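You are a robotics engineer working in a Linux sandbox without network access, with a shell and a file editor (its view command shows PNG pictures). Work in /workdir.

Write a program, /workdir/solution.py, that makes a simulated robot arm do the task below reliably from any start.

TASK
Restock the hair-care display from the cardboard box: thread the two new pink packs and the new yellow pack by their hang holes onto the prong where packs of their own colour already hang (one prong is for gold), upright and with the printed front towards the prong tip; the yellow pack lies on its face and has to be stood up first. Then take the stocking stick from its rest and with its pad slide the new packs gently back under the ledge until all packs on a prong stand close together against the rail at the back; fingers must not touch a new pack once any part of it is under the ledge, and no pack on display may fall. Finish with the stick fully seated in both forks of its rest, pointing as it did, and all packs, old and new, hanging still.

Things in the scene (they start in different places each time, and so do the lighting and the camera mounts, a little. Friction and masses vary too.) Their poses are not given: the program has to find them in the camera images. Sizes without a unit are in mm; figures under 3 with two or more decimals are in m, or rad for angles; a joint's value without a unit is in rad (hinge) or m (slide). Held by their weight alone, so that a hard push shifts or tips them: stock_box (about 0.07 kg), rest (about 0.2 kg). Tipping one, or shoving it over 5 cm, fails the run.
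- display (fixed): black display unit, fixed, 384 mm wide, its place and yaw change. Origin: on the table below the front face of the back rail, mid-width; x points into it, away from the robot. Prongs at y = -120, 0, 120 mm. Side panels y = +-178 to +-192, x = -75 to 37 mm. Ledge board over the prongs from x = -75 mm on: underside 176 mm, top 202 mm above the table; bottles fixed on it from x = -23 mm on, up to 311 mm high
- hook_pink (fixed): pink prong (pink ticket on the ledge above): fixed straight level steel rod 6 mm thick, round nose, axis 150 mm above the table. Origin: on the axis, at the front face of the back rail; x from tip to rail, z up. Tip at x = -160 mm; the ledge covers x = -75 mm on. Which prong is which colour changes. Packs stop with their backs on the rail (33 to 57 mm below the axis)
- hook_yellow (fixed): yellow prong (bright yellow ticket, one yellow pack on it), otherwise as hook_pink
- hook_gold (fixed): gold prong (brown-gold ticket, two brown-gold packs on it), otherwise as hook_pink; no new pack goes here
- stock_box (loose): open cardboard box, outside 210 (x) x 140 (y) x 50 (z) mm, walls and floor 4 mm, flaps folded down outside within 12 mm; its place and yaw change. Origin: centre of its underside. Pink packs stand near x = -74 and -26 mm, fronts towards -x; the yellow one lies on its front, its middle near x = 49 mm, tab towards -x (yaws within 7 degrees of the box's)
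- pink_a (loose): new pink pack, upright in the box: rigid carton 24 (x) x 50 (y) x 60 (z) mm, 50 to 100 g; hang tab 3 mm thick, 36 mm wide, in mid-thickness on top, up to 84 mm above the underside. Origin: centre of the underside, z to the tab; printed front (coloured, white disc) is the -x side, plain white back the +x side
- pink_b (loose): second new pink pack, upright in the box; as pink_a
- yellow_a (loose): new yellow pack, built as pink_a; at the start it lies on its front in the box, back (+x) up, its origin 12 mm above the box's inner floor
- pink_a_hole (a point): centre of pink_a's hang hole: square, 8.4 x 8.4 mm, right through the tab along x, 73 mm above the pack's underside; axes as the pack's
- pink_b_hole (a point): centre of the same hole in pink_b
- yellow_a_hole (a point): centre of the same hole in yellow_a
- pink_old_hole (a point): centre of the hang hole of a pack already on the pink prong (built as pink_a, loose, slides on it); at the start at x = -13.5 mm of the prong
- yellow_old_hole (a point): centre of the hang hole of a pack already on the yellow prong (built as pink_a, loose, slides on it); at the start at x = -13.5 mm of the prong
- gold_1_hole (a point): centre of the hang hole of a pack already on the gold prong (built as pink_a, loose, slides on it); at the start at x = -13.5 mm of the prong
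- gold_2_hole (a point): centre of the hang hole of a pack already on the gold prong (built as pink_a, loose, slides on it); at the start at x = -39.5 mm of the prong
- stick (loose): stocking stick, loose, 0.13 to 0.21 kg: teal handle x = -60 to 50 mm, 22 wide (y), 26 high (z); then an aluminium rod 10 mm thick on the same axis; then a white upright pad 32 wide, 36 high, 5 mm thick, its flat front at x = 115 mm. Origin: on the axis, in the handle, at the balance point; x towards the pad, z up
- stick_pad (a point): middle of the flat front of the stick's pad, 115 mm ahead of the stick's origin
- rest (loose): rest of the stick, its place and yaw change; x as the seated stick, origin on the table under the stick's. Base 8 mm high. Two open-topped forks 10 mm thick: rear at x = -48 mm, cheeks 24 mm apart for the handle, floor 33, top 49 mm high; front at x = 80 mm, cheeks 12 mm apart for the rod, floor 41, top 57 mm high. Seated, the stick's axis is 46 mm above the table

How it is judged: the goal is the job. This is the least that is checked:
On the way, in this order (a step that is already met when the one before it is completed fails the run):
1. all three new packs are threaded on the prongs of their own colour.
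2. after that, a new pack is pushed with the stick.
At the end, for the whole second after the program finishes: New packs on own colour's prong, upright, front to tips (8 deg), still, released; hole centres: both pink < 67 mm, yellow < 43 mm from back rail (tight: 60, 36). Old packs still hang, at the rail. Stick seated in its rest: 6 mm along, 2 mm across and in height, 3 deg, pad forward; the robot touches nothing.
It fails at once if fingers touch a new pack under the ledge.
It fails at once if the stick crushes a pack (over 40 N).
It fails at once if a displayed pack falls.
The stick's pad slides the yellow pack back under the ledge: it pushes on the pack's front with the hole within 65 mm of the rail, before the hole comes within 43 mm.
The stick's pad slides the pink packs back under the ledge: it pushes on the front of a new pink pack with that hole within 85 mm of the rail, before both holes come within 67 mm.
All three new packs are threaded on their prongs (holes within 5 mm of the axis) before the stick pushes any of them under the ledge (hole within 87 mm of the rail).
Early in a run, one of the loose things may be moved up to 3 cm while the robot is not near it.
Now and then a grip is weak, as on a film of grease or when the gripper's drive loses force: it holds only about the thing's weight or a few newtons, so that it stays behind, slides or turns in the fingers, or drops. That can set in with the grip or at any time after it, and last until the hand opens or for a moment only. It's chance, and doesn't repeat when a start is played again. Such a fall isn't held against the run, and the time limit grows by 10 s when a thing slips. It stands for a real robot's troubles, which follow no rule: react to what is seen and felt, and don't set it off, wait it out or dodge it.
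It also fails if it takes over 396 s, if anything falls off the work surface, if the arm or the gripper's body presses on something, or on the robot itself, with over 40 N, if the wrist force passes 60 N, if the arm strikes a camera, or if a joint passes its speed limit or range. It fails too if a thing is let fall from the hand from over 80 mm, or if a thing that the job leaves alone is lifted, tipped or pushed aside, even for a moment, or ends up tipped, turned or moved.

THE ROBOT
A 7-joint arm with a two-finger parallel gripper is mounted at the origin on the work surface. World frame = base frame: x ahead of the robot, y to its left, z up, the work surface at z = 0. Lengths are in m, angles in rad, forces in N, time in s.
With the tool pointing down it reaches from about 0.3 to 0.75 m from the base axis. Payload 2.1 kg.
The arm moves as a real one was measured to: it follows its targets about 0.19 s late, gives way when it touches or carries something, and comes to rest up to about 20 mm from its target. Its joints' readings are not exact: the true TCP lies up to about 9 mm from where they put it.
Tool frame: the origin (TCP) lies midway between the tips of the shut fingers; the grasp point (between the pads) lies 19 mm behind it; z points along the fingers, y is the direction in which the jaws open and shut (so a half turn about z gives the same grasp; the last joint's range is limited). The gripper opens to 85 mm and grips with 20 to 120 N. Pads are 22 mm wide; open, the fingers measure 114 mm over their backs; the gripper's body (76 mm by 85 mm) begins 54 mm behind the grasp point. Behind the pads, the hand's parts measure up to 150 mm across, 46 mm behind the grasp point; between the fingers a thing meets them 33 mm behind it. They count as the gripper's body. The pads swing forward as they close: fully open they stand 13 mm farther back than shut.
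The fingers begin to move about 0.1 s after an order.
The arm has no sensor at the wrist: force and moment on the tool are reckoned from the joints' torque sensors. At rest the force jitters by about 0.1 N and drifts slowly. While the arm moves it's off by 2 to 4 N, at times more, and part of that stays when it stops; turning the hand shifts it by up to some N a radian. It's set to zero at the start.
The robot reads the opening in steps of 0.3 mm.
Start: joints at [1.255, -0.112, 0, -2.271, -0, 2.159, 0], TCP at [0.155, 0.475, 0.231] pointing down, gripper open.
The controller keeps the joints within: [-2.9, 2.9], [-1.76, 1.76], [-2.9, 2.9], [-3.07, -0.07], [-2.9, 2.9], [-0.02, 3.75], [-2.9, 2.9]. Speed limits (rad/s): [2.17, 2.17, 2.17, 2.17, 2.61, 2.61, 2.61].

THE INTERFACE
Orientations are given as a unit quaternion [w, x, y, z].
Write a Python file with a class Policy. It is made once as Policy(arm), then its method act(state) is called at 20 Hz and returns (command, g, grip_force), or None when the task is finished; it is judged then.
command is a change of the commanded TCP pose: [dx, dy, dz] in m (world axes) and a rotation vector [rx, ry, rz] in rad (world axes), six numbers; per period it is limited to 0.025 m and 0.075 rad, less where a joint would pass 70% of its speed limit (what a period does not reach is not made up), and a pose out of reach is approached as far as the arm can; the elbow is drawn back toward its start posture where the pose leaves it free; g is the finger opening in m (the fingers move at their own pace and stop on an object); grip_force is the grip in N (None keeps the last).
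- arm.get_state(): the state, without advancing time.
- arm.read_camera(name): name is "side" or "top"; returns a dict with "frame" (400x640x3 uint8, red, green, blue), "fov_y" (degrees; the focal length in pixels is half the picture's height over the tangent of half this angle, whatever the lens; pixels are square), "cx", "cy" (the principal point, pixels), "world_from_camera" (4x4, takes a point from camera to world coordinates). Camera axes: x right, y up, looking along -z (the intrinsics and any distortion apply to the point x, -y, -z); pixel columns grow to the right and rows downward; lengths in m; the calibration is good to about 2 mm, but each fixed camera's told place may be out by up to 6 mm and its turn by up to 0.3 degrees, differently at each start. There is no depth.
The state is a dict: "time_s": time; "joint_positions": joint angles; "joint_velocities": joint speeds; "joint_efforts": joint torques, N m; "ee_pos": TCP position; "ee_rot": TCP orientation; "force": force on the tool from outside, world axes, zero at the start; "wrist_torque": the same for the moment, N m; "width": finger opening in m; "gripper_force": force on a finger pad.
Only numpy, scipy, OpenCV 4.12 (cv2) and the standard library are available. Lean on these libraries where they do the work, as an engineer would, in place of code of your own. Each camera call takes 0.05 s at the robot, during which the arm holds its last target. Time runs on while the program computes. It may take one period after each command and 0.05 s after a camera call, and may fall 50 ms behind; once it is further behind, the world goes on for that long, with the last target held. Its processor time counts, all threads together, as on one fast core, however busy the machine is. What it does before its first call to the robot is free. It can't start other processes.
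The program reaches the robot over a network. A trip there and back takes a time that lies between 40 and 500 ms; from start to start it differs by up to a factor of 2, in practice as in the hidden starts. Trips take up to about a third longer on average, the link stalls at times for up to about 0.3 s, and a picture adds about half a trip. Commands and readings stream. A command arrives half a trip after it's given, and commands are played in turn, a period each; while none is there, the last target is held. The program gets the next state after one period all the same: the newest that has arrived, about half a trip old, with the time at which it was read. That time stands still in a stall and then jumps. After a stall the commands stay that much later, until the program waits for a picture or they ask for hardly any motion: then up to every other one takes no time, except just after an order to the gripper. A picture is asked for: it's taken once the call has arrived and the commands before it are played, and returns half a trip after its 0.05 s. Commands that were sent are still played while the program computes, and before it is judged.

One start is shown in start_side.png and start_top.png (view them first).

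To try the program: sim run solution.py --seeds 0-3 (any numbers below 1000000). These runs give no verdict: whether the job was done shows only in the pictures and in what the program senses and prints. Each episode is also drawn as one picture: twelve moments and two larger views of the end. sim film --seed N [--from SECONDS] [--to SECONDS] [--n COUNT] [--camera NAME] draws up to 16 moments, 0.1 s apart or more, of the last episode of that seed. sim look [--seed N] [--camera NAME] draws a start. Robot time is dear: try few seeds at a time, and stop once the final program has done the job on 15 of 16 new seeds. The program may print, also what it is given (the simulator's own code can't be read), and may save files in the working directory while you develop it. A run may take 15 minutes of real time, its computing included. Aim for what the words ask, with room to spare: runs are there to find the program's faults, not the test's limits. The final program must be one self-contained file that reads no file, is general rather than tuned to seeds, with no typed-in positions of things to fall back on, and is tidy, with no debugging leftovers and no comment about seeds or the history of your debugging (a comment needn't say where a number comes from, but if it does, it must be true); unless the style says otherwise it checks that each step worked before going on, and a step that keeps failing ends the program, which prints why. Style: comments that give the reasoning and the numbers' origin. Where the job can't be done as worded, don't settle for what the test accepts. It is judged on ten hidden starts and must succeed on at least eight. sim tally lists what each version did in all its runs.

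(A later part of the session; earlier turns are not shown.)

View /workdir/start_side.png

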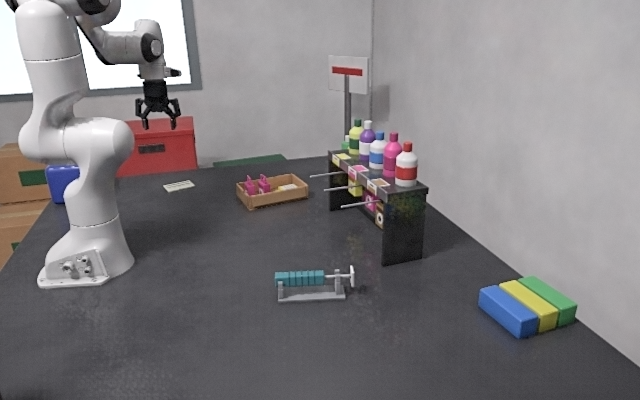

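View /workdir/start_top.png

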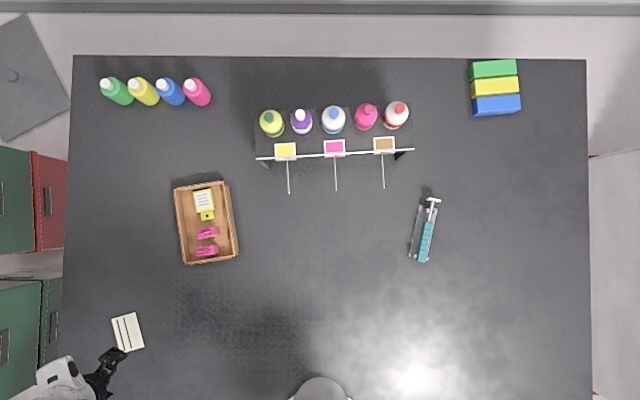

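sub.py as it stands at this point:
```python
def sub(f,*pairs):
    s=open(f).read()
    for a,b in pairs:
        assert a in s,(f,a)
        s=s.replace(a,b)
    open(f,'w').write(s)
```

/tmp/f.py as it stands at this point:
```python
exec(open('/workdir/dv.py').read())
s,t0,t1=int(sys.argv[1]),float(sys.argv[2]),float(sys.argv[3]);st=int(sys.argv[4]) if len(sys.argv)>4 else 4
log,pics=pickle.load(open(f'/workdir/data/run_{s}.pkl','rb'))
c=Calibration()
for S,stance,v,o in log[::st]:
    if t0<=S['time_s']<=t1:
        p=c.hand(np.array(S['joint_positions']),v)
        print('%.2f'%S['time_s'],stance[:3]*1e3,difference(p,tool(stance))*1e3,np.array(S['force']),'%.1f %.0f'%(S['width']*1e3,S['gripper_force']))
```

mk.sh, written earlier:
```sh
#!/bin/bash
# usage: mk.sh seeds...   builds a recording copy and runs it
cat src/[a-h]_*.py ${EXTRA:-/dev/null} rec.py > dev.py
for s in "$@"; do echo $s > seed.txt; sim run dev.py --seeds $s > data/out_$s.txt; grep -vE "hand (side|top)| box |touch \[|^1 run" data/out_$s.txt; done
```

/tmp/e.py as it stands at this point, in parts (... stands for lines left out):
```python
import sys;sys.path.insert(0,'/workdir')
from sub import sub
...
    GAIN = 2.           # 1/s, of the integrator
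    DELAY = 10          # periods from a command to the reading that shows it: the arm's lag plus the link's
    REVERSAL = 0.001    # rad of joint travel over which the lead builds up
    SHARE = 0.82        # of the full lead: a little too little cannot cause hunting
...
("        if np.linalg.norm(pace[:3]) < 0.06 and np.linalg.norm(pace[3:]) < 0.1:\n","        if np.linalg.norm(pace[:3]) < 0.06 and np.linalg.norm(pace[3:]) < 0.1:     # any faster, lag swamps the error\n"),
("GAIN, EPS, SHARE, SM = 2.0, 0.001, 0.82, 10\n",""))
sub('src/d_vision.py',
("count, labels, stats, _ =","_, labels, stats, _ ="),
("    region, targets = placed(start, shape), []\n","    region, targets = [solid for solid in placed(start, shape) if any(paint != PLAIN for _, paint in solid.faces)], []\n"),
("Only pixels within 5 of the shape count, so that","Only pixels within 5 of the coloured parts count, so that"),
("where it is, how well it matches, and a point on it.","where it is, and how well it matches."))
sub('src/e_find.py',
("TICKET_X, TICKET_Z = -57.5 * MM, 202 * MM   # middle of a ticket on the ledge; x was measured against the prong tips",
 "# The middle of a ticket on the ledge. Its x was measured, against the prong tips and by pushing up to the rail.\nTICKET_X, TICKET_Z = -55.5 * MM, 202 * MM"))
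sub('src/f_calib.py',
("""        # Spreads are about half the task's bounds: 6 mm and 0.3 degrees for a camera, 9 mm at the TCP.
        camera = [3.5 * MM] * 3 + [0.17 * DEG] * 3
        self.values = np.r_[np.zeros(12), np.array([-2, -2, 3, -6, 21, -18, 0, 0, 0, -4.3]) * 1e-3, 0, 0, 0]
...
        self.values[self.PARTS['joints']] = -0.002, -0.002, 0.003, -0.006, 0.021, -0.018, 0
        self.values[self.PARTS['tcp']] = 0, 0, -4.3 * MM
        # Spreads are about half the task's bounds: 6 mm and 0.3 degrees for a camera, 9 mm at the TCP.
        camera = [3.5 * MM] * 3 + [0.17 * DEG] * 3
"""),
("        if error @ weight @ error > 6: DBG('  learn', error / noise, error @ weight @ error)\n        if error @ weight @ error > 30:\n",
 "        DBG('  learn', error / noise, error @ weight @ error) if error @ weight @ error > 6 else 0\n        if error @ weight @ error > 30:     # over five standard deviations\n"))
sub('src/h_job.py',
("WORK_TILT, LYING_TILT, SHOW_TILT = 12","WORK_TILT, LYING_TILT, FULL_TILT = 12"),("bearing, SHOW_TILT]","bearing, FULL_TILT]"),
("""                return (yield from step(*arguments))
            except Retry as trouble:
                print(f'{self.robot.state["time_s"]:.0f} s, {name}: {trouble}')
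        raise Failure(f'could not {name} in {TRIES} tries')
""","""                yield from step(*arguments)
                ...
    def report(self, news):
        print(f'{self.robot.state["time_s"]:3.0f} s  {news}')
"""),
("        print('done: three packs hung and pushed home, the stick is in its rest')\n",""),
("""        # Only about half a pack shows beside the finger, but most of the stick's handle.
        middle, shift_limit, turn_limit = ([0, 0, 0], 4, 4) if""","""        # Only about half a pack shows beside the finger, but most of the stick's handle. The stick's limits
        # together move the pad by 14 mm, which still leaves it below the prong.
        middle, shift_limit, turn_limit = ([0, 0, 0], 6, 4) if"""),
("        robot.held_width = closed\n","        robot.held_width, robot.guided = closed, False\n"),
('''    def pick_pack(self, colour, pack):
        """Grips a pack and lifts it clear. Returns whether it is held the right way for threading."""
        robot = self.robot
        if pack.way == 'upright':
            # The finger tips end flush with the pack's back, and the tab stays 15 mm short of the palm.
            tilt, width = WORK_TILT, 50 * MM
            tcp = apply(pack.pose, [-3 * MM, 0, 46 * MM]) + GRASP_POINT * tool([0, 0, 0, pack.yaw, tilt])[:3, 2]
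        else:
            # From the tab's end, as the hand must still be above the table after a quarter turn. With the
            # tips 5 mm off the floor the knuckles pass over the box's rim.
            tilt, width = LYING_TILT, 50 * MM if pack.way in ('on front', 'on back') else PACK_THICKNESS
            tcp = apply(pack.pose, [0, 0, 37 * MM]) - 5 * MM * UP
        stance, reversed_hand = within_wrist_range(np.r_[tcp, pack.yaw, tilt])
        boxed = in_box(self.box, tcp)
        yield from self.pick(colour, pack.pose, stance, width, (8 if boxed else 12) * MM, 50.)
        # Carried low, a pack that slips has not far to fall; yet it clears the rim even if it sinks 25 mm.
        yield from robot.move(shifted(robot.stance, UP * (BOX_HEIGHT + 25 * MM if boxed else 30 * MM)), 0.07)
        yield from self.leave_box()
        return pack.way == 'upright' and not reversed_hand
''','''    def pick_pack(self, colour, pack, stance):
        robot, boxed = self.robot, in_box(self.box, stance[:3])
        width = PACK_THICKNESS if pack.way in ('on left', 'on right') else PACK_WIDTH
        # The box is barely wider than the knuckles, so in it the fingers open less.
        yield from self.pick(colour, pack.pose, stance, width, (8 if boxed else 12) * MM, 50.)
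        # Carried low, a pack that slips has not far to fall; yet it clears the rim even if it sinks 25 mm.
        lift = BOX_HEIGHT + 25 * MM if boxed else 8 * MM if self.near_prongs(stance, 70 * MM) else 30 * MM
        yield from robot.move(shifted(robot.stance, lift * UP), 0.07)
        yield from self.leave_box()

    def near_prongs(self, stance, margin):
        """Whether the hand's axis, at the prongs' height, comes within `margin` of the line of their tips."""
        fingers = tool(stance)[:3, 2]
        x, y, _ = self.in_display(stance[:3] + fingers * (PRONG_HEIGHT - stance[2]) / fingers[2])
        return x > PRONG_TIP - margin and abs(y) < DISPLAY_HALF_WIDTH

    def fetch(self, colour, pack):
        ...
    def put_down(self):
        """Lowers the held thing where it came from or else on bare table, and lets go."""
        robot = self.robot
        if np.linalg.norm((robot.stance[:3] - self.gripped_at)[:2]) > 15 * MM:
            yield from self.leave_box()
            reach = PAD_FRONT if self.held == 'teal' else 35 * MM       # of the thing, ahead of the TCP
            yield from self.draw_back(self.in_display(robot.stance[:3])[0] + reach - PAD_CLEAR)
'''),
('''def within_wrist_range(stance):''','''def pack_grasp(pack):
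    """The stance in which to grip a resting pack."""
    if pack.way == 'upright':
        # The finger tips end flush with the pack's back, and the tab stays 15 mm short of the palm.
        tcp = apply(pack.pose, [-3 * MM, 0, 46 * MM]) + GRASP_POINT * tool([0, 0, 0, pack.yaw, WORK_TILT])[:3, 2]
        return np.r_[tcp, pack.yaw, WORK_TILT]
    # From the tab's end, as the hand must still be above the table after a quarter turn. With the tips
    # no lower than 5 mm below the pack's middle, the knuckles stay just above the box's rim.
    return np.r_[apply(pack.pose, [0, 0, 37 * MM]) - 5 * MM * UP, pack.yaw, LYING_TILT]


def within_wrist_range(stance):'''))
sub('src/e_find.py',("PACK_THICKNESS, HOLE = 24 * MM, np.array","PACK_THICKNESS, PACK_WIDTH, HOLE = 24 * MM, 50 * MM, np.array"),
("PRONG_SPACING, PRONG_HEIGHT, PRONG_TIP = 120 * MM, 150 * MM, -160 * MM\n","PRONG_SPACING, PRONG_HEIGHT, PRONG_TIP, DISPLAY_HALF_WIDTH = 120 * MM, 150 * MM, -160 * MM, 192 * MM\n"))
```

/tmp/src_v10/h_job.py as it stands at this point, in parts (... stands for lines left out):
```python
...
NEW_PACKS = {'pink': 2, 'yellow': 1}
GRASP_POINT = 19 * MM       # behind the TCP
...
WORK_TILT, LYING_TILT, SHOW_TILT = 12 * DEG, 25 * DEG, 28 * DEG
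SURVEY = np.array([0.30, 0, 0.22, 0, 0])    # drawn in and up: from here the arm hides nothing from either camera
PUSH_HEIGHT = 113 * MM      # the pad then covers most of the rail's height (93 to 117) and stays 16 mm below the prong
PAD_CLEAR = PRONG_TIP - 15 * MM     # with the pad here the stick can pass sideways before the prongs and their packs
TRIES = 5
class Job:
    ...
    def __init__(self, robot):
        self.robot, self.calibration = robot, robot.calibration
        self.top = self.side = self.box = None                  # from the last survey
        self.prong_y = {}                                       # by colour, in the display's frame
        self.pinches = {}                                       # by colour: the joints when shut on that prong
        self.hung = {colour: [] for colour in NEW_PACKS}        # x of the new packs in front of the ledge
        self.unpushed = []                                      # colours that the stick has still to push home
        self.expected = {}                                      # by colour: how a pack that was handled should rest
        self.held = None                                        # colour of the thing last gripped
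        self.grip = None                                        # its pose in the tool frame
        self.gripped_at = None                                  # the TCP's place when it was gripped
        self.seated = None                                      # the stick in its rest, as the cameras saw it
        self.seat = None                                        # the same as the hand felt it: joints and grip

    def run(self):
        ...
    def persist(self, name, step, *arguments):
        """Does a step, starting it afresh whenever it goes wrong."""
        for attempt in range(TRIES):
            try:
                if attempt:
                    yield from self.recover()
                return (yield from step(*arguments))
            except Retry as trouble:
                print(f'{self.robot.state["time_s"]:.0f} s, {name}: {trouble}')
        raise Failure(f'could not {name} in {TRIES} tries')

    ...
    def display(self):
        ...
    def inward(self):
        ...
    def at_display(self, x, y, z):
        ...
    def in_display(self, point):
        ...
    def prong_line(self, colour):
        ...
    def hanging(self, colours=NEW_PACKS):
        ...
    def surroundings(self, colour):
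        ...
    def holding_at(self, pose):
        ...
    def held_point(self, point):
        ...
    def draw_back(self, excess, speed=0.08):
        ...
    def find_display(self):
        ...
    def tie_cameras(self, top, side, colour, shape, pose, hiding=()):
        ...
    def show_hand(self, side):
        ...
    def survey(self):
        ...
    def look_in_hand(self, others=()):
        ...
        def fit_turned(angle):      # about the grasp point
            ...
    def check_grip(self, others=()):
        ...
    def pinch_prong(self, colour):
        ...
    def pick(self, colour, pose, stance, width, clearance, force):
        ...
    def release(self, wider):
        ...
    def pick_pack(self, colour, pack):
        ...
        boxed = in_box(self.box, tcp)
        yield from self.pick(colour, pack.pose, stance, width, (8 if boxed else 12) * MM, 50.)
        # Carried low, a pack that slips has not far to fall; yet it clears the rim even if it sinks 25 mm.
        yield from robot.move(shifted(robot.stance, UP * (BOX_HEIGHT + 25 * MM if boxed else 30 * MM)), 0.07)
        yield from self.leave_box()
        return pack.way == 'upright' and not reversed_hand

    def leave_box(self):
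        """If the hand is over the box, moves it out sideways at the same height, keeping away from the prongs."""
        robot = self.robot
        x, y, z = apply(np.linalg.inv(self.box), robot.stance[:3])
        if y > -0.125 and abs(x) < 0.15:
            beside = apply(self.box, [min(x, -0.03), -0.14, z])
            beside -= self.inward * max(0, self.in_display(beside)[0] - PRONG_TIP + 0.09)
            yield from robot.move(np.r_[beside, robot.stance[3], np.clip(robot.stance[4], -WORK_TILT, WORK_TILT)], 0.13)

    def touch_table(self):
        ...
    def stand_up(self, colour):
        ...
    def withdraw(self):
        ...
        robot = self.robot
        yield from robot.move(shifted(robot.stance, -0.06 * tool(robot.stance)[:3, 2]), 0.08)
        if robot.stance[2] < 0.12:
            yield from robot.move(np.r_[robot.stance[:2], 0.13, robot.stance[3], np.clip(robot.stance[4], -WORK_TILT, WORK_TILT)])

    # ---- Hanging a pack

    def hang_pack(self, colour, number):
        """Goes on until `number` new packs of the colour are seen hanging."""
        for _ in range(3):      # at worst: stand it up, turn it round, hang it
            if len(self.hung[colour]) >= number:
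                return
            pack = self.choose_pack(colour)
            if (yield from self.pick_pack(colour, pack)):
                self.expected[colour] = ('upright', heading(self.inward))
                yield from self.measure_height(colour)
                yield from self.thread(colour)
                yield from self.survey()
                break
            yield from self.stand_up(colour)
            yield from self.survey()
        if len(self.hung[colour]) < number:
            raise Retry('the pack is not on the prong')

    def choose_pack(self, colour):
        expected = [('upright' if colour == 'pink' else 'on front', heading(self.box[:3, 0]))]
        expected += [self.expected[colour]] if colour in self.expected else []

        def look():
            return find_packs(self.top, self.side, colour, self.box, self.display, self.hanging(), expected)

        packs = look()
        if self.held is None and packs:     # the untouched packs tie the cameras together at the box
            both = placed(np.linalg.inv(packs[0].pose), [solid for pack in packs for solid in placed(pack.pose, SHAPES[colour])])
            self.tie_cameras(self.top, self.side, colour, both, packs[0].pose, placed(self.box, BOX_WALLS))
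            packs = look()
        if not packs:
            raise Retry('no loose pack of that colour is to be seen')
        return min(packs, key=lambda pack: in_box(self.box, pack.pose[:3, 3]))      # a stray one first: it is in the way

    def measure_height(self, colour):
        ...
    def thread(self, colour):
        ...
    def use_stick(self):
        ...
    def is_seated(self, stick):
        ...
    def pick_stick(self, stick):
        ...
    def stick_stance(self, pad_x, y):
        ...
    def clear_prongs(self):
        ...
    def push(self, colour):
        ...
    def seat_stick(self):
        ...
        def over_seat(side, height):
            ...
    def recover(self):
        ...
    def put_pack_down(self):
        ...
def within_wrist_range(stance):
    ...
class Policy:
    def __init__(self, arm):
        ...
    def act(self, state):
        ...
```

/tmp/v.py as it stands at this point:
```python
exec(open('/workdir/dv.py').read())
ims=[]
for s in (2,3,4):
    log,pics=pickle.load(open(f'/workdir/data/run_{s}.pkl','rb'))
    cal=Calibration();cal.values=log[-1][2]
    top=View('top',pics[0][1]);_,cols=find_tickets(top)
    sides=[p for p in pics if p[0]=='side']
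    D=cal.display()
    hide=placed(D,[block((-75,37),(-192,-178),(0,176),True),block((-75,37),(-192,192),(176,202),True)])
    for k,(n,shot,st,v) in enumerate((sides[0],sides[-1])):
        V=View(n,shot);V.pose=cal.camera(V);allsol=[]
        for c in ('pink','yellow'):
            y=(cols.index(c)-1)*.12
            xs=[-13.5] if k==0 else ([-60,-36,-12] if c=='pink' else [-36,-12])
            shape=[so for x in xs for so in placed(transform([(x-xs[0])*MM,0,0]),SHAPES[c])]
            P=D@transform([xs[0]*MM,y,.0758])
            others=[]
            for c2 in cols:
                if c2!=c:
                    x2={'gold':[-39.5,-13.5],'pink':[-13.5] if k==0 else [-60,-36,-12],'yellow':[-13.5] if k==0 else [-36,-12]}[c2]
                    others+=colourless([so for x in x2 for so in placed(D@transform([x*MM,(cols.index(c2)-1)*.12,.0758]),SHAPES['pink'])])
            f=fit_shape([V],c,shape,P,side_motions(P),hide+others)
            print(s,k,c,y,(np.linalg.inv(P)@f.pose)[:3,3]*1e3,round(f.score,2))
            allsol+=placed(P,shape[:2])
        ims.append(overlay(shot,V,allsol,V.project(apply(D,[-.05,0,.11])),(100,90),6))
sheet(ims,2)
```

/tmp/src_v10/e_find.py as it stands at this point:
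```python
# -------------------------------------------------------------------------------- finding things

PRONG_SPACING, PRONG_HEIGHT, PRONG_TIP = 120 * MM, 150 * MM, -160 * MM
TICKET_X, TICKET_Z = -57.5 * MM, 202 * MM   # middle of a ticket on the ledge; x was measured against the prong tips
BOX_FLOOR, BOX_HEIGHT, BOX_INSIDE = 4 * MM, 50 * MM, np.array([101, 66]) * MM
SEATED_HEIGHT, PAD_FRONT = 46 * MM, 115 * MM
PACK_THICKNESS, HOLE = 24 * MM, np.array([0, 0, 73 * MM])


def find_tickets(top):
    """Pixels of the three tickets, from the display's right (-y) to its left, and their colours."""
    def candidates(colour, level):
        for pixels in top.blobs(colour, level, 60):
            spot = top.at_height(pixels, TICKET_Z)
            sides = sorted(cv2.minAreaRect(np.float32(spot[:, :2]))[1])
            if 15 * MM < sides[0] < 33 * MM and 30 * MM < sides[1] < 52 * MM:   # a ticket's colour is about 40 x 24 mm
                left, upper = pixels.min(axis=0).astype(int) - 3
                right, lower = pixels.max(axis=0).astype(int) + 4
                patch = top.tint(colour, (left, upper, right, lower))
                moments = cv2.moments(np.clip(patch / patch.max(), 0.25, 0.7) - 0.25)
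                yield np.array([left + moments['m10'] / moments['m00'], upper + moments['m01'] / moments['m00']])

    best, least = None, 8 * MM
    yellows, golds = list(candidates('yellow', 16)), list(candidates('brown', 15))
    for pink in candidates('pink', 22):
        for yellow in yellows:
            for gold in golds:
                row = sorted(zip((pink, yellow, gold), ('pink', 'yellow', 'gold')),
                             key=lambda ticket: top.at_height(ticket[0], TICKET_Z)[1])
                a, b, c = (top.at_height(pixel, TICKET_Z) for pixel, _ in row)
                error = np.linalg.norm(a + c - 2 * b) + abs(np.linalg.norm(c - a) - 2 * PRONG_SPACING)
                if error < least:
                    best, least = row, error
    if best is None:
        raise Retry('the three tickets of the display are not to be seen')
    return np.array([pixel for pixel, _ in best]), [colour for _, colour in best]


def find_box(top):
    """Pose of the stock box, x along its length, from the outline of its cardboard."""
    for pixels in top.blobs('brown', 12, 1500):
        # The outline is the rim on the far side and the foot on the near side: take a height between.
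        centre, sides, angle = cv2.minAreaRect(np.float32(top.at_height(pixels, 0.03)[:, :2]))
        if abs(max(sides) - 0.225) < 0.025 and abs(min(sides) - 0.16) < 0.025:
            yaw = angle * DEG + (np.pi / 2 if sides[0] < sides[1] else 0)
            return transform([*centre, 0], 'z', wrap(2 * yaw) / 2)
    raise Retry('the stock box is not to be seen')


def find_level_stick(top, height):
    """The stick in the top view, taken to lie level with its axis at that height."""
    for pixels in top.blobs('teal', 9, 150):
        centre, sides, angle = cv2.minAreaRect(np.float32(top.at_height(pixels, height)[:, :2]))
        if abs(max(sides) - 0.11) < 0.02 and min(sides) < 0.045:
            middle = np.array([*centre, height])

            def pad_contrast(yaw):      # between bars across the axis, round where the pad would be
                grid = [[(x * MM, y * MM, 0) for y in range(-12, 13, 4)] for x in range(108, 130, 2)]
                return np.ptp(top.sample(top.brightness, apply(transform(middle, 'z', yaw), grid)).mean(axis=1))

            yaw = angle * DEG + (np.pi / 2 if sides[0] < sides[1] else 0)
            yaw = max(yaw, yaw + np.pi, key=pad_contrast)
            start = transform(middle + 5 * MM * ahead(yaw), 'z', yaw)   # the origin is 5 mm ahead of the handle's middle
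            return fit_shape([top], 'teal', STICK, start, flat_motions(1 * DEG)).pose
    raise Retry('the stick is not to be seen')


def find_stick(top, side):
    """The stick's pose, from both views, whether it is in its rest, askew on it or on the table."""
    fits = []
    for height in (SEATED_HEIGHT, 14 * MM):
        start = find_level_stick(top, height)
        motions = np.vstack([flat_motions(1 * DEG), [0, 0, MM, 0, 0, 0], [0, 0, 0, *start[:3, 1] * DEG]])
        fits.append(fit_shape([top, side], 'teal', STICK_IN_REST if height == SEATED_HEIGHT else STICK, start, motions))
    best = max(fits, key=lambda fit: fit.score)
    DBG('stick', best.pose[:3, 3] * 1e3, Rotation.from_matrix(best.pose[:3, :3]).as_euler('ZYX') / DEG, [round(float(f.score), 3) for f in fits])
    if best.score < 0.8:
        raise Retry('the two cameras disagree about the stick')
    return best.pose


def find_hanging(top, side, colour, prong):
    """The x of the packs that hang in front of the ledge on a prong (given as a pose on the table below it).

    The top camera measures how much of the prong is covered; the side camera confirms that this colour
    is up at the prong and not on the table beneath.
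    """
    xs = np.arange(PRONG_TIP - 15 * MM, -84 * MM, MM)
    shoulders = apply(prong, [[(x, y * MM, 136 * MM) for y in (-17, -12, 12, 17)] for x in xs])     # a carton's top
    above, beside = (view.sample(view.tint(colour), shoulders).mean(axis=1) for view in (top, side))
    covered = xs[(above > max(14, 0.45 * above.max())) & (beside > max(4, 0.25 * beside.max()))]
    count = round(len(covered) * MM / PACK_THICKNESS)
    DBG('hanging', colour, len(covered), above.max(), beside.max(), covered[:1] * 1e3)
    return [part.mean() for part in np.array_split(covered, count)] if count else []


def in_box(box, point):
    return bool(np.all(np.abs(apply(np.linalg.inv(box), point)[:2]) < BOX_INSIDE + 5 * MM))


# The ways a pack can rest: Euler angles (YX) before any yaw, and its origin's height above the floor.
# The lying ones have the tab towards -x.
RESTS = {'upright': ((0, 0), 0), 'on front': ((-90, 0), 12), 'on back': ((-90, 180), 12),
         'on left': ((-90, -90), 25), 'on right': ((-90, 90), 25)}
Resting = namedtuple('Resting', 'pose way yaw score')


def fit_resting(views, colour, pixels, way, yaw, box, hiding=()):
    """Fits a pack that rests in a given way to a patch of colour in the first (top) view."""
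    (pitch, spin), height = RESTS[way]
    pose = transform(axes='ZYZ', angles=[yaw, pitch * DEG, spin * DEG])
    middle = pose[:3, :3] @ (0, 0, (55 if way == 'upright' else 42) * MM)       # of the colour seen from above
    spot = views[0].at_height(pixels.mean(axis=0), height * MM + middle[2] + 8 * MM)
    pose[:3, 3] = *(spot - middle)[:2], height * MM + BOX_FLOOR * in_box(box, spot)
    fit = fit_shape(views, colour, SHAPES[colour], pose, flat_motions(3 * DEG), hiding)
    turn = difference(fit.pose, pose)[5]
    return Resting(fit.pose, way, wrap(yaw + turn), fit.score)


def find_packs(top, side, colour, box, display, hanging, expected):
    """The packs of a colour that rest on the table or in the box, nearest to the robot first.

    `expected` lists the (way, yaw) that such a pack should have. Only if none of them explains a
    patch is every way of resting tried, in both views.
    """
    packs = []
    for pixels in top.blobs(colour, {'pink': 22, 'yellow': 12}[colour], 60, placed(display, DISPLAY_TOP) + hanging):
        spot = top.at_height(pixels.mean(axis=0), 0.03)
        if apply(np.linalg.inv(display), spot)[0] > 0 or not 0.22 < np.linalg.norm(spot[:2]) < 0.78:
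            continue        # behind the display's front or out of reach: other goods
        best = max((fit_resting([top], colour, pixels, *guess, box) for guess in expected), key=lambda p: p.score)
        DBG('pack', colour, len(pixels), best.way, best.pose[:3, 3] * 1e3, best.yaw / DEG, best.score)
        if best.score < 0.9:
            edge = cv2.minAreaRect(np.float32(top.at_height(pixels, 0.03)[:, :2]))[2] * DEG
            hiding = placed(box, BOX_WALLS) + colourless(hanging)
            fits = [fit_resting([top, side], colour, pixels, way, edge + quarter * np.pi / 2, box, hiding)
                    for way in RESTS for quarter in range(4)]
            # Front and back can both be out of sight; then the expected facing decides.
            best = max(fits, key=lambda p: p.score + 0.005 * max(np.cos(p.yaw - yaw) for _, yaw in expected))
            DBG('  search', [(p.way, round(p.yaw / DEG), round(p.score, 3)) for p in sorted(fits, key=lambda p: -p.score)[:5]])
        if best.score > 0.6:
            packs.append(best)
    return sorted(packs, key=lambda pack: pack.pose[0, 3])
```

```bash
cd /workdir && cat > /tmp/e.py <<'E'
import sys;sys.path.insert(0,'/workdir')
from sub import sub
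s=open('src/h_job.py').read()
a=s.index("    def hang_pack(");b=s.index("    def choose_pack(")
s=s[:a]+'''    def hang_pack(self, colour, number):
        """Ends with `number` new packs of the colour seen hanging."""
        if len(self.hung[colour]) < number:     # a try that was broken off may yet have left it on the prong
            yield from self.take_upright(colour)
            yield from self.measure_height(colour)
            yield from self.thread(colour)
            yield from self.survey()
        if len(self.hung[colour]) < number:
            raise Retry('the pack is not on the prong')

    def take_upright(self, colour):
        """Ends with a pack in the fingers, upright and with its front to the hand."""
        for _ in range(4):      # at worst: fetch it out, stand it up, turn it round, take it
            pack = self.choose_pack(colour)
            stance, turned_round = within_wrist_range(pack_grasp(pack))
            if self.near_prongs(stance):
                yield from self.fetch(colour, pack)
            else:
                yield from self.pick_pack(colour, pack, stance)
                if pack.way == 'upright' and not turned_round:
                    self.expected[colour] = ('upright', heading(self.inward))
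                    return
                yield from self.stand_up(colour)
            yield from self.survey()
        raise Retry('the pack will not stand up')

'''+s[b:]
open('src/h_job.py','w').write(s)
sub('src/h_job.py',
('''        lift = BOX_HEIGHT + 25 * MM if boxed else 8 * MM if self.near_prongs(stance, 70 * MM) else 30 * MM
        yield from robot.move(shifted(robot.stance, lift * UP), 0.07)
''','''        yield from robot.move(shifted(robot.stance, UP * (BOX_HEIGHT + 25 * MM if boxed else 20 * MM)), 0.07)
'''),
('''    def near_prongs(self, stance, margin):
        """Whether the hand's axis, at the prongs' height, comes within `margin` of the line of their tips."""''',
'''    def near_prongs(self, stance):
        """Whether the hand's body, which reaches 43 mm from its axis, could meet a prong's tip."""'''),
("x > PRONG_TIP - margin and","x > PRONG_TIP - 55 * MM and"))
E
python3 /tmp/e.py
cat > inject.py <<'E'

# ---- development fault injection: (method, nth call, delay s, open for s)
PLAN = __PLAN__
_calls={};_inj={'at':None,'until':None}
def _wrap(name):
    f=getattr(Job,name)
    def g(self,*a):
        _calls[name]=_calls.get(name,0)+1
        for m,n,d,dur in PLAN:
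            if m==name and n==_calls[name]: _inj.update(at=self.robot.state['time_s']+d,dur=dur,until=None)
        return (yield from f(self,*a))
    setattr(Job,name,g)
for _n in {p[0] for p in PLAN}: _wrap(_n)
_P0=Policy
class Policy(_P0):
    def act(s,st):
        t=st['time_s'];st=dict(st)
        if _inj['at'] is not None and t>=_inj['at']:
            _inj.update(at=None,until=t+_inj['dur'],w=st['width'],f=st['gripper_force']);print('%.1f INJECT DROP'%t)
        if _inj['until'] is not None:
            if t>_inj['until']+1.2 or st['width']<_inj['w']-.006: _inj['until']=None
            else: st['width']=_inj['w'];st['gripper_force']=_inj['f']
        r=super().act(st)
        if r is not None and _inj['until'] is not None and t<_inj['until']: r=(r[0],_inj['w']+.003,r[2])
        return r
E
sed "s/__PLAN__/[('thread',1,2.6,.4),('measure_height',3,.6,.4),('stand_up',1,4.2,.4)]/" inject.py > /tmp/x.py; EXTRA=/tmp/x.py ./mk.sh 5 | cut -c1-200
```

```text
seed 5: ran (106.1 s, 0.59 s of it while the program computed)
  peaks (forces smoothed over 0.04 s; joint_speed as a share of its limit): {'wrist_N': 14.76, 'joint_speed': 0.51}
  printed:
    0.0 tie teal [ 1.7  -0.13  0.27] 0.98
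    10.0 pinch 5.33 [-143.25   -1.68  123.63]
     11 s  find the pink prong by touch: done
    16.4 pinch 5.03 [-143.66 -120.39  123.92]
     18 s  find the yellow prong by touch: done
    19.5 hanging pink 0 0.84832036 0.054375 []
    19.5 hanging yellow 0 0.0 1.2848217 []
    19.5 pack pink 203 upright [418.13 271.69   4.  ] 8.56 0.99
    19.5 pack pink 191 upright [468.67 281.08   4.  ] 12.15 0.99
    19.5 tie pink [-1.78 -0.27  4.53] 0.98
    19.5 pack pink 203 upright [417.42 271.18   4.  ] 8.58 0.99
    19.5 pack pink 191 upright [468.01 280.6    4.  ] 12.22 0.99
    27.9 grip 49.43 52.24 [ 1.23  0.54  0.53  1.2  -2.34 -2.15]
    32.5 in hand pink [-2.98  0.11 -0.23 -0.06 -1.6   0.  ] 0.89
    35.3 height error -0.05
    38.0 INJECT DROP
     39 s  hang pink pack 1: it slipped out of the fingers
    42.1 hanging pink 0 1.0135254 0.11703369 []
    42.1 hanging yellow 0 0.0 1.3169141 []
    42.1 pack pink 258 upright [577.95 -48.86   0.  ] 13.21 0.95
    42.1 pack pink 188 upright [468.13 280.52   4.  ] 12.00 0.99
    54.5 grip 65.42 51.94 [ 2.26  0.55  2.52 -1.92 -5.83 -0.83]
     55 s  hang pink pack 1: the fingers shut to 65 mm, not 50
    58.9 hanging pink 0 0.7925293 0.3177539 []
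    58.9 hanging yellow 0 0.0 1.2355957 []
    58.9 pack pink 265 upright [588.75 -44.81   0.  ] -4.06 0.93
    58.9 pack pink 190 upright [468.1 280.8   4. ] 12.13 0.99
    71.3 grip 58.90 51.83 [ 2.53  0.77  1.83 -0.22 -7.17  1.73]
     72 s  hang pink pack 1: the fingers shut to 59 mm, not 50
    75.0 hanging pink 0 1.2329564 0.28551757 []
    75.0 hanging yellow 0 -0.009277344 1.4876854 []
    75.0 pack pink 257 upright [600.32 -43.88   0.  ] 6.46 0.94
    75.0 pack pink 189 upright [468.09 280.57   4.  ] 11.98 0.99
    87.2 grip 65.71 52.40 [ 2.39  0.69  3.12 -1.39 -9.95  0.71]
     88 s  hang pink pack 1: the fingers shut to 66 mm, not 50
    91.1 hanging pink 0 2.1953368 0.2859009 []
    91.1 hanging yellow 0 0.0 1.2461622 []
    91.1 pack pink 249 upright [600.61 -38.14   0.  ] 15.50 0.95
    91.1 pack pink 189 upright [468.12 280.43   4.  ] 12.07 0.99
    103.6 grip 64.82 58.27 [ 2.24  1.05  2.93  2.52 -9.48 -1.55]
    104 s  hang pink pack 1: the fingers shut to 65 mm, not 50
    giving up: could not hang pink pack 1 in 5 tries
seed 5 drawn, picture: /workdir/pics/film_25_5.png
```

```bash
cd /workdir && cat > /tmp/v.py <<'E'
exec(open('/workdir/dv.py').read())
log,pics=pickle.load(open('/workdir/data/run_5.pkl','rb'))
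ims=[]
for name in ('top','side'):
  for i,(n,shot,st,v) in enumerate(pics):
    if n==name and 40<st['time_s']<80 and (n=='top' or pics[i-1][0]=='top'):
        cal=Calibration();cal.values=v
        V=View(n,shot);V.pose=cal.camera(V);c=V.project([.59,-.045,.03])
        ims.append(overlay(shot,V,[],c,(60,60),7))
sheet(ims,3)
E
python3 /tmp/v.py
```

View /tmp/a.png

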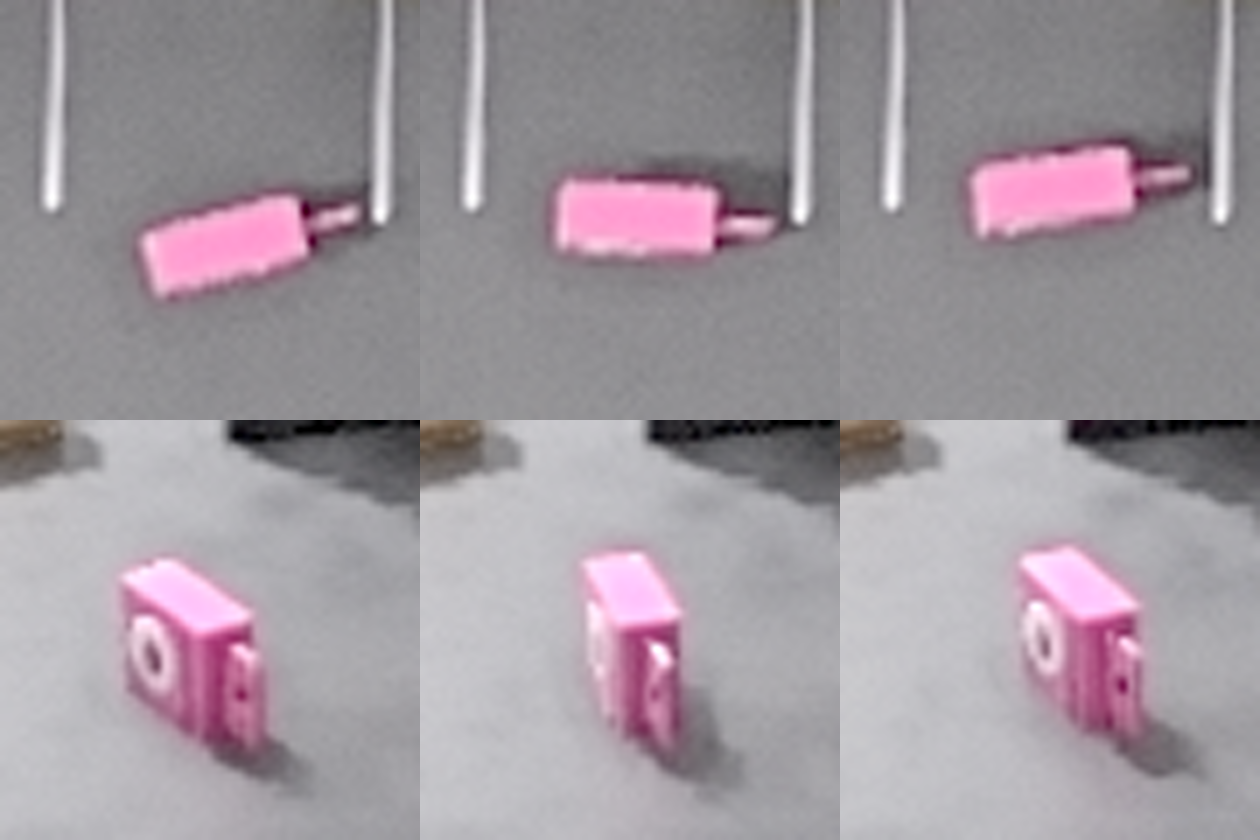

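```bash
cd /workdir && export OMP_NUM_THREADS=1 OPENBLAS_NUM_THREADS=1; cat > /tmp/e.py <<'E'
import sys;sys.path.insert(0,'/workdir')
from sub import sub
sub('src/e_find.py',
("def find_packs(top, side, colour, box, display, hanging, expected):","def find_packs(top, side, colour, box, display, hanging, expected, doubtful):"),
("""    `expected` lists the (way, yaw) that such a pack should have. Only if none of them explains a
    patch is every way of resting tried, in both views.
""","""    `expected` lists the (way, yaw) that such a pack should have. Trying every way of resting, in both
    views, takes a second or two. It is done if none of them explains a patch, and also if they are
    `doubtful`: from above, a pack that fell on its side looks much like an upright one.
"""),
("        if best.score < 0.9:\n","        if best.score < (0.98 if doubtful else 0.9):\n"))
E
python3 /tmp/e.py; cat > /tmp/v.py <<'E'
exec(open('/workdir/dv.py').read())
def DBG(*a): print(*a)
log,pics=pickle.load(open('/workdir/data/run_5.pkl','rb'))
for i,(n,shot,st,v) in enumerate(pics):
    if n=='top' and 40<st['time_s']<100:
        cal=Calibration();cal.values=v
        V=View(n,shot);V.pose=cal.camera(V);S=View('side',pics[i+1][1]);S.pose=cal.camera(S)
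        t=time.time();ps=find_packs(V,S,'pink',find_box(V),cal.display(),[],[('upright',.2)],True);print(time.time()-t,[apply(np.linalg.inv(cal.display()),apply(p.pose,[0,0,.03]))*1e3 for p in ps],cal.values[-3:])
home=np.array([1.255,-.112,0,-2.271,0,2.159,0])
for xy in ((.58,0),(.6,.17),(.55,-.17),(.5,0),(.66,.1)):
  for tilt in (28,40):
    q=home.copy();b=heading(xy);s0=stance_of(kinematics(q)[0]);Q=[];mx=0
    for goal in (np.array([.3,0,.22,0,0]),np.r_[np.array(xy)-.07*ahead(b)[:2],.07,b,tilt*DEG],np.r_[xy,.03,b,tilt*DEG],np.r_[np.array(xy)-.15*ahead(b)[:2],.03,b,tilt*DEG],np.array([.3,0,.22,0,0])):
        for a in np.linspace(0,1,50):
            d=joint_step(q,home,tool(s0+(goal-s0)*a));q+=d;mx=max(mx,abs(d).max());Q.append(q.copy())
        s0=goal
    Q=np.array(Q)[50:];print(xy,tilt,Q.min(0),Q.max(0),round(mx,3))
E
python3 /tmp/v.py
```

```text
pack pink 258 upright [578.02 -48.86   0.  ] 12.988844041139625 0.9536526500747666
  search [('on left', 102, np.float64(0.988)), ('on left', 103, np.float64(0.988)), ('on right', -80, np.float64(0.963)), ('on right', 100, np.float64(0.956)), ('on right', 101, np.float64(0.955))]
pack pink 188 upright [468.13 280.51   4.  ] 12.018585439932815 0.9920921737119716
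1.4583523273468018 [array([-284.22,  252.34,   34.  ]), array([-161.3 ,  -70.65,   25.  ])] [ 0.74  0.02 -0.04]
pack pink 265 upright [588.75 -44.81   0.  ] -4.075298286357662 0.9339870228982041
  search [('on left', 86, np.float64(0.991)), ('on left', 85, np.float64(0.991)), ('on left', 86, np.float64(0.99)), ('on right', 85, np.float64(0.984)), ('on right', 85, np.float64(0.983))]
pack pink 190 upright [468.09 280.79   4.  ] 12.111380260848607 0.9923426326303397
1.4356520175933838 [array([-284.28,  252.38,   34.  ]), array([-150.21,  -66.8 ,   25.  ])] [ 0.74  0.02 -0.04]
pack pink 257 upright [600.32 -43.62   0.  ] 6.585769964846514 0.9406383846052667
  search [('on left', 96, np.float64(0.99)), ('on left', 96, np.float64(0.99)), ('on right', 94, np.float64(0.971)), ('on right', 95, np.float64(0.97)), ('on right', -86, np.float64(0.969))]
pack pink 189 upright [468.1  280.57   4.  ] 11.999271077244615 0.9925491628671579
1.4150617122650146 [array([-284.26,  252.38,   34.  ]), array([-139.01,  -64.83,   25.  ])] [ 0.74  0.02 -0.04]
pack pink 249 upright [600.4 -37.7   0. ] 15.65744941227432 0.9488570897285892
  search [('on left', 104, np.float64(0.989)), ('on left', 105, np.float64(0.988)), ('on right', -77, np.float64(0.964)), ('on right', 102, np.float64(0.96)), ('on right', 103, np.float64(0.959))]
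pack pink 189 upright [468.11 280.45   4.  ] 12.046226261705176 0.9924263125097281
1.4564342498779297 [array([-284.25,  252.43,   34.  ]), array([-139.3 ,  -58.91,   25.  ])] [ 0.74  0.02 -0.04]
(0.58, 0) 28 [-0.18 -0.81 -0.3  -3.04 -0.25  2.05 -0.12] [ 0.3   0.41  0.17 -2.5   0.16  3.66  0.21] 0.326
(0.58, 0) 40 [-0.31 -0.81 -0.3  -3.13 -0.31  2.05 -0.12] [ 0.3   0.52  0.31 -2.57  0.1   4.13  0.23] 0.091
(0.6, 0.17) 28 [-0.11 -0.81 -0.3  -2.96 -0.25  2.05 -0.31] [ 0.36  0.47  0.39 -2.35  0.46  3.58  0.21] 0.23
(0.6, 0.17) 40 [-0.6  -0.81 -0.3  -3.06 -0.36  2.05 -0.44] [ 0.3   0.57  0.93 -2.43  0.5   4.02  0.32] 0.281
(0.55, -0.17) 28 [-0.22 -0.81 -1.02 -3.05 -1.07  2.05 -0.14] [ 0.79  0.4   0.03 -2.51  0.16  3.67  0.82] 1.231
(0.55, -0.17) 40 [-0.41 -0.81 -0.31 -3.14 -0.33  2.05 -0.04] [ 0.3   0.51  0.11 -2.58  0.03  4.14  0.21] 0.067
(0.5, 0) 28 [-0.25 -0.81 -0.3  -3.21 -0.26  2.05 -0.07] [ 0.3   0.3   0.25 -2.75  0.08  3.84  0.21] 0.062
(0.5, 0) 40 [-0.26 -0.82 -0.3  -3.29 -0.31  2.05 -0.07] [ 0.3   0.56  0.26 -2.8   0.06  4.4   0.21] 0.071
(0.66, 0.1) 28 [ 0.14 -0.81 -0.52 -2.9  -0.38  2.05 -0.11] [ 0.57  0.55  0.02 -2.2   0.14  3.5   0.29] 0.417
(0.66, 0.1) 40 [-4.42 -0.81 -0.3  -2.88 -3.16  2.05  0.18] [ 0.3   0.75  4.39 -2.02 -0.22  4.09  3.19] 4.129
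```

```bash
cd /workdir && export OMP_NUM_THREADS=1 OPENBLAS_NUM_THREADS=1; cat > /tmp/v.py <<'E'
exec(open('/workdir/dv.py').read())
LO=np.array([-2.9, -1.76, -2.9, -3.07, -2.9, -0.02, -2.9]);HI=np.array([2.9, 1.76, 2.9, -0.07, 2.9, 3.75, 2.9])
home=np.array([1.255,-.112,0,-2.271,0,2.159,0])
def go(q,s0,goals,n=40):
    Q=[]
    for goal in goals:
        for a in np.linspace(0,1,n):
            for k in range(2): q=q+joint_step(q,home,tool(s0+(goal-s0)*a))
            Q.append(q)
        s0=goal
    return np.array(Q)
S=np.array([.3,0,.22,0,0]);q0=go(home,stance_of(kinematics(home)[0]),[S,S])[-1]
for tilt in (12,18,25):
  print('tilt',tilt)
  for r in (.34,.38,.42,.46,.5,.54):
    o=[]
    for yaw in (0,30,60,90,120,-30,-60,-90,-120,150,180):
        st,_=(np.r_[r,0,.007,yaw*DEG,tilt*DEG],0) if abs(yaw)<126 else (np.r_[r,0,.007,wrap(yaw*DEG+np.pi),-tilt*DEG],0)
        Q=go(q0,S,[shifted(st,-.07*tool(st)[:3,2]),st,shifted(st,[0,0,.02])],20)
        m=np.minimum(Q-LO,HI-Q).min(0);o.append('%5.2f/%d'%(m.min(),m.argmin()+1))
    print(r,*o)
E
python3 /tmp/v.py
```

```text
tilt 12
0.34 -0.06/4 -0.03/4  0.04/4  0.09/4  0.12/4 -0.03/4  0.04/4  0.09/4  0.12/4  0.21/4  0.21/4
0.38  0.06/4  0.08/4  0.12/4  0.14/4  0.16/4  0.08/4  0.12/4  0.14/4  0.16/4  0.21/4  0.21/4
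0.42  0.15/4  0.16/4  0.17/4  0.18/4  0.19/4  0.16/4  0.17/4  0.18/4  0.19/4  0.21/4  0.21/4
0.46  0.20/4  0.20/4  0.20/4  0.21/4  0.21/4  0.20/4  0.20/4  0.21/4  0.21/4  0.21/4  0.21/4
0.5  0.21/4  0.21/4  0.21/4  0.21/4  0.21/4  0.21/4  0.21/4  0.21/4  0.21/4  0.21/4  0.21/4
0.54  0.21/4  0.21/4  0.21/4  0.21/4  0.21/4  0.21/4  0.21/4  0.21/4  0.21/4  0.21/4  0.21/4
tilt 18
0.34 -0.16/4 -0.11/4 -0.01/4  0.06/4  0.10/4 -0.11/4 -0.01/4  0.06/4  0.10/4  0.21/4  0.21/4
0.38 -0.04/4  0.00/4  0.07/4  0.11/4  0.14/4  0.00/4  0.07/4  0.11/4  0.14/4  0.21/4  0.21/4
0.42  0.07/4  0.09/4  0.13/4  0.16/4  0.17/4  0.09/4  0.13/4  0.16/4  0.17/4  0.21/4  0.21/4
0.46  0.15/4  0.16/4  0.18/4  0.19/4  0.20/4  0.16/4  0.18/4  0.19/4  0.20/4  0.21/4  0.21/4
0.5  0.19/4  0.20/4  0.20/4  0.21/4  0.21/4  0.20/4  0.20/4  0.21/4  0.21/4  0.21/4  0.21/4
0.54  0.21/4  0.21/4  0.21/4  0.21/4  0.21/4  0.21/4  0.21/4  0.21/4  0.21/4  0.21/4  0.21/4
tilt 25
0.34 -0.25/4 -0.19/4 -0.06/4  0.03/4  0.08/4 -0.18/4 -0.06/4  0.02/4  0.08/4  0.21/4  0.21/4
0.38 -0.13/4 -0.08/4  0.02/4  0.08/4  0.12/4 -0.08/4  0.02/4  0.08/4  0.12/4  0.21/4  0.21/4
0.42 -0.03/4  0.02/4  0.08/4  0.12/4  0.15/4  0.02/4  0.08/4  0.12/4  0.15/4  0.21/4  0.21/4
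0.46  0.07/4  0.09/4  0.13/4  0.16/4  0.18/4  0.09/4  0.13/4  0.16/4  0.18/4  0.21/4  0.21/4
0.5  0.14/4  0.15/4  0.17/4  0.19/4  0.20/4  0.15/4  0.17/4  0.19/4  0.20/4  0.21/4  0.21/4
0.54  0.19/4  0.19/4  0.20/4  0.21/4  0.21/4  0.19/4  0.20/4  0.21/4  0.21/4  0.21/4  0.21/4
```

```bash
cd /workdir && cat > /tmp/e.py <<'E'
import sys;sys.path.insert(0,'/workdir')
from sub import sub
s=open('src/h_job.py').read()
a=s.index("    def near_prongs(");b=s.index("    def leave_box(")
s=s[:a]+'''    def overlap_with_prongs(self, stance):
        """How far the hand's body, 43 mm round its axis, would reach past a line 12 mm before the prong tips."""
        fingers = tool(stance)[:3, 2]
        x, y, _ = self.in_display(stance[:3] + fingers * (PRONG_HEIGHT - stance[2]) / fingers[2])
        return x + 55 * MM - PRONG_TIP if abs(y) < DISPLAY_HALF_WIDTH else 0

    def fetch(self, colour, pack, distance):
        """Brings a pack that has fallen below the prongs that far out, with the hand leaning away from them."""
        robot, inward, middle = self.robot, heading(self.inward), apply(pack.pose, [0, 0, 30 * MM])
        self.expected[colour] = (pack.way, pack.yaw)
        if pack.way == 'upright':
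            yield from self.pick_pack(colour, pack, np.r_[middle, inward + wrap(2 * (pack.yaw - inward)) / 2, FULL_TILT])
            yield from self.draw_back(distance)
            yield from self.put_down()
        else:
            # It may lie at any angle, so it is not gripped but dragged, by the shut fingers pressing on its top.
            above = np.r_[middle[:2], 2 * middle[2] + 17 * MM, inward, FULL_TILT]
            fingers, robot.opening = tool(above)[:3, 2], 0
            yield from robot.move(shifted(above, -0.05 * fingers))
            yield from robot.settle(3 * MM)
            if (yield from robot.feel(fingers, 0.05, 0.035, 6.)) or not (yield from robot.feel(-UP, 0.03, 0.02)):
                raise Retry('the fingers did not come down on the fallen pack')
            yield from robot.move(shifted(robot.stance, -8 * MM * UP), free=across(UP))      # about 5 N
            yield from robot.move(within_reach(shifted(robot.stance, -distance * self.inward))[0], 0.05, across(UP))
            yield from robot.wait(0.5, across(UP))
        yield from self.withdraw()

'''+s[b:]
a=s.index("def within_wrist_range(");b=s.index("class Policy")
s=s[:a]+'''def within_reach(stance):
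    """The like of a low stance that the joints allow, and whether the hand had to be turned half round."""
    bearing = heading(stance)
    offset = wrap(stance[3] - bearing)
    if abs(offset) > 2.2:       # joint 7 reaches 2.9, and a lean can use up 0.6 of that
        return np.r_[stance[:3], bearing + wrap(offset + np.pi), -stance[4]], True
    # Near the table, joint 4's limit keeps the wrist 0.32 m from the base axis.
    room = (np.linalg.norm(stance[:2]) - 0.32) / (TCP_LENGTH * max(np.cos(offset), 0.01))
    return np.r_[stance[:3], bearing + offset, min(stance[4], np.arcsin(np.clip(room, 0, 1)))], False


'''+s[b:]
open('src/h_job.py','w').write(s)
sub('src/h_job.py',
('''        for _ in range(4):      # at worst: fetch it out, stand it up, turn it round, take it
''','''        for _ in range(5):      # at worst: fetch it out twice, stand it up, turn it round, take it
'''),
('''within_wrist_range(pack_grasp(pack))
            if self.near_prongs(stance):
                yield from self.fetch(colour, pack)
''','''within_reach(pack_grasp(pack))
            overlap = self.overlap_with_prongs(stance)
            if overlap > 0:
                yield from self.fetch(colour, pack, overlap + 25 * MM)
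'''),
("self.hanging(), expected)","self.hanging(), expected, self.troubled)"),
("""        self.held = None                                        # colour""","""        self.troubled = False                                   # the present step has gone wrong before
        self.held = None                                        # colour"""),
("""            try:
                if attempt:
""","""            self.troubled = attempt > 0
            try:
                if self.troubled:
"""),
("        if self.held is None and packs: ","        if self.held is None and packs and not self.troubled: "),
)
E
python3 /tmp/e.py
sed "s/__PLAN__/[('thread',1,2.6,.4),('thread',3,3.0,.4)]/" inject.py > /tmp/x.py; EXTRA=/tmp/x.py ./mk.sh 5 | cut -c1-200
```

```text
seed 5: ran (86.43 s, 2.28 s of it while the program computed)
  peaks (forces smoothed over 0.04 s; joint_speed as a share of its limit): {'wrist_N': 20.15, 'joint_speed': 0.7}
  printed:
    0.0 tie teal [ 1.7  -0.13  0.27] 0.98
    10.0 pinch 5.33 [-143.26   -1.69  123.63]
     11 s  find the pink prong by touch: done
    16.4 pinch 5.03 [-143.66 -120.39  123.92]
     18 s  find the yellow prong by touch: done
    19.5 hanging pink 0 0.84832036 0.07886719 []
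    19.5 hanging yellow 0 0.0 1.2848217 []
    19.5 pack pink 203 upright [418.16 271.61   4.  ] 8.57 0.99
    19.5 pack pink 191 upright [468.67 281.07   4.  ] 12.13 0.99
    19.5 tie pink [-1.81 -0.27  4.7 ] 0.98
    19.5 pack pink 203 upright [417.41 271.1    4.  ] 8.65 0.99
    19.5 pack pink 191 upright [467.99 280.58   4.  ] 12.21 0.99
    27.9 grip 49.43 52.25 [ 1.22  0.53  0.53  1.19 -2.33 -2.15]
    32.5 in hand pink [-3.19  0.12 -0.18 -0.04 -1.05  0.  ] 0.92
    35.3 height error -0.06
    38.0 INJECT DROP
     39 s  hang pink pack 1: it slipped out of the fingers
    42.1 hanging pink 0 1.3085694 1.297207 []
    42.1 hanging yellow 0 0.0 1.3125196 []
    42.1 pack pink 245 upright [617.76 -44.98   0.  ] 63.72 0.96
    42.1   search [('on left', 154, np.float64(0.984)), ('on left', 154, np.float64(0.984)), ('on right', 153, np.float64(0.921)), ('on right', 162, np.float64(0.899)), ('on right', -30, np.float64(0.
    42.1 pack pink 187 upright [468.11 280.48   4.  ] 12.00 0.99
     49 s  hang pink pack 1: the fingers did not come down on the fallen pack
    53.4 hanging pink 0 0.9550879 1.5551953 []
    53.4 hanging yellow 0 0.0 1.1402345 []
    53.4 pack pink 245 on left [590.08 -31.4   25.  ] 153.72 0.99
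    53.4 pack pink 188 upright [468.11 280.5    4.  ] 11.89 0.99
     61 s  hang pink pack 1: the fingers did not come down on the fallen pack
    65.3 hanging pink 0 1.0683887 1.6196485 []
    65.3 hanging yellow 0 0.0 1.4477345 []
    65.3 pack pink 245 on left [590.13 -31.57  25.  ] 153.91 0.99
    65.3 pack pink 187 upright [468.09 280.57   4.  ] 11.95 0.99
     74 s  hang pink pack 1: the fingers did not come down on the fallen pack
    77.9 hanging pink 0 1.0162939 1.7387109 []
    77.9 hanging yellow 0 0.0 1.1397852 []
    77.9 pack pink 245 on left [590.2  -31.53  25.  ] 153.81 0.99
    77.9 pack pink 188 upright [468.11 280.54   4.  ] 12.04 0.99
     85 s  hang pink pack 1: the arm does not come to its place
    giving up: could not hang pink pack 1 in 5 tries
seed 5 drawn, picture: /workdir/pics/film_26_5.png
```

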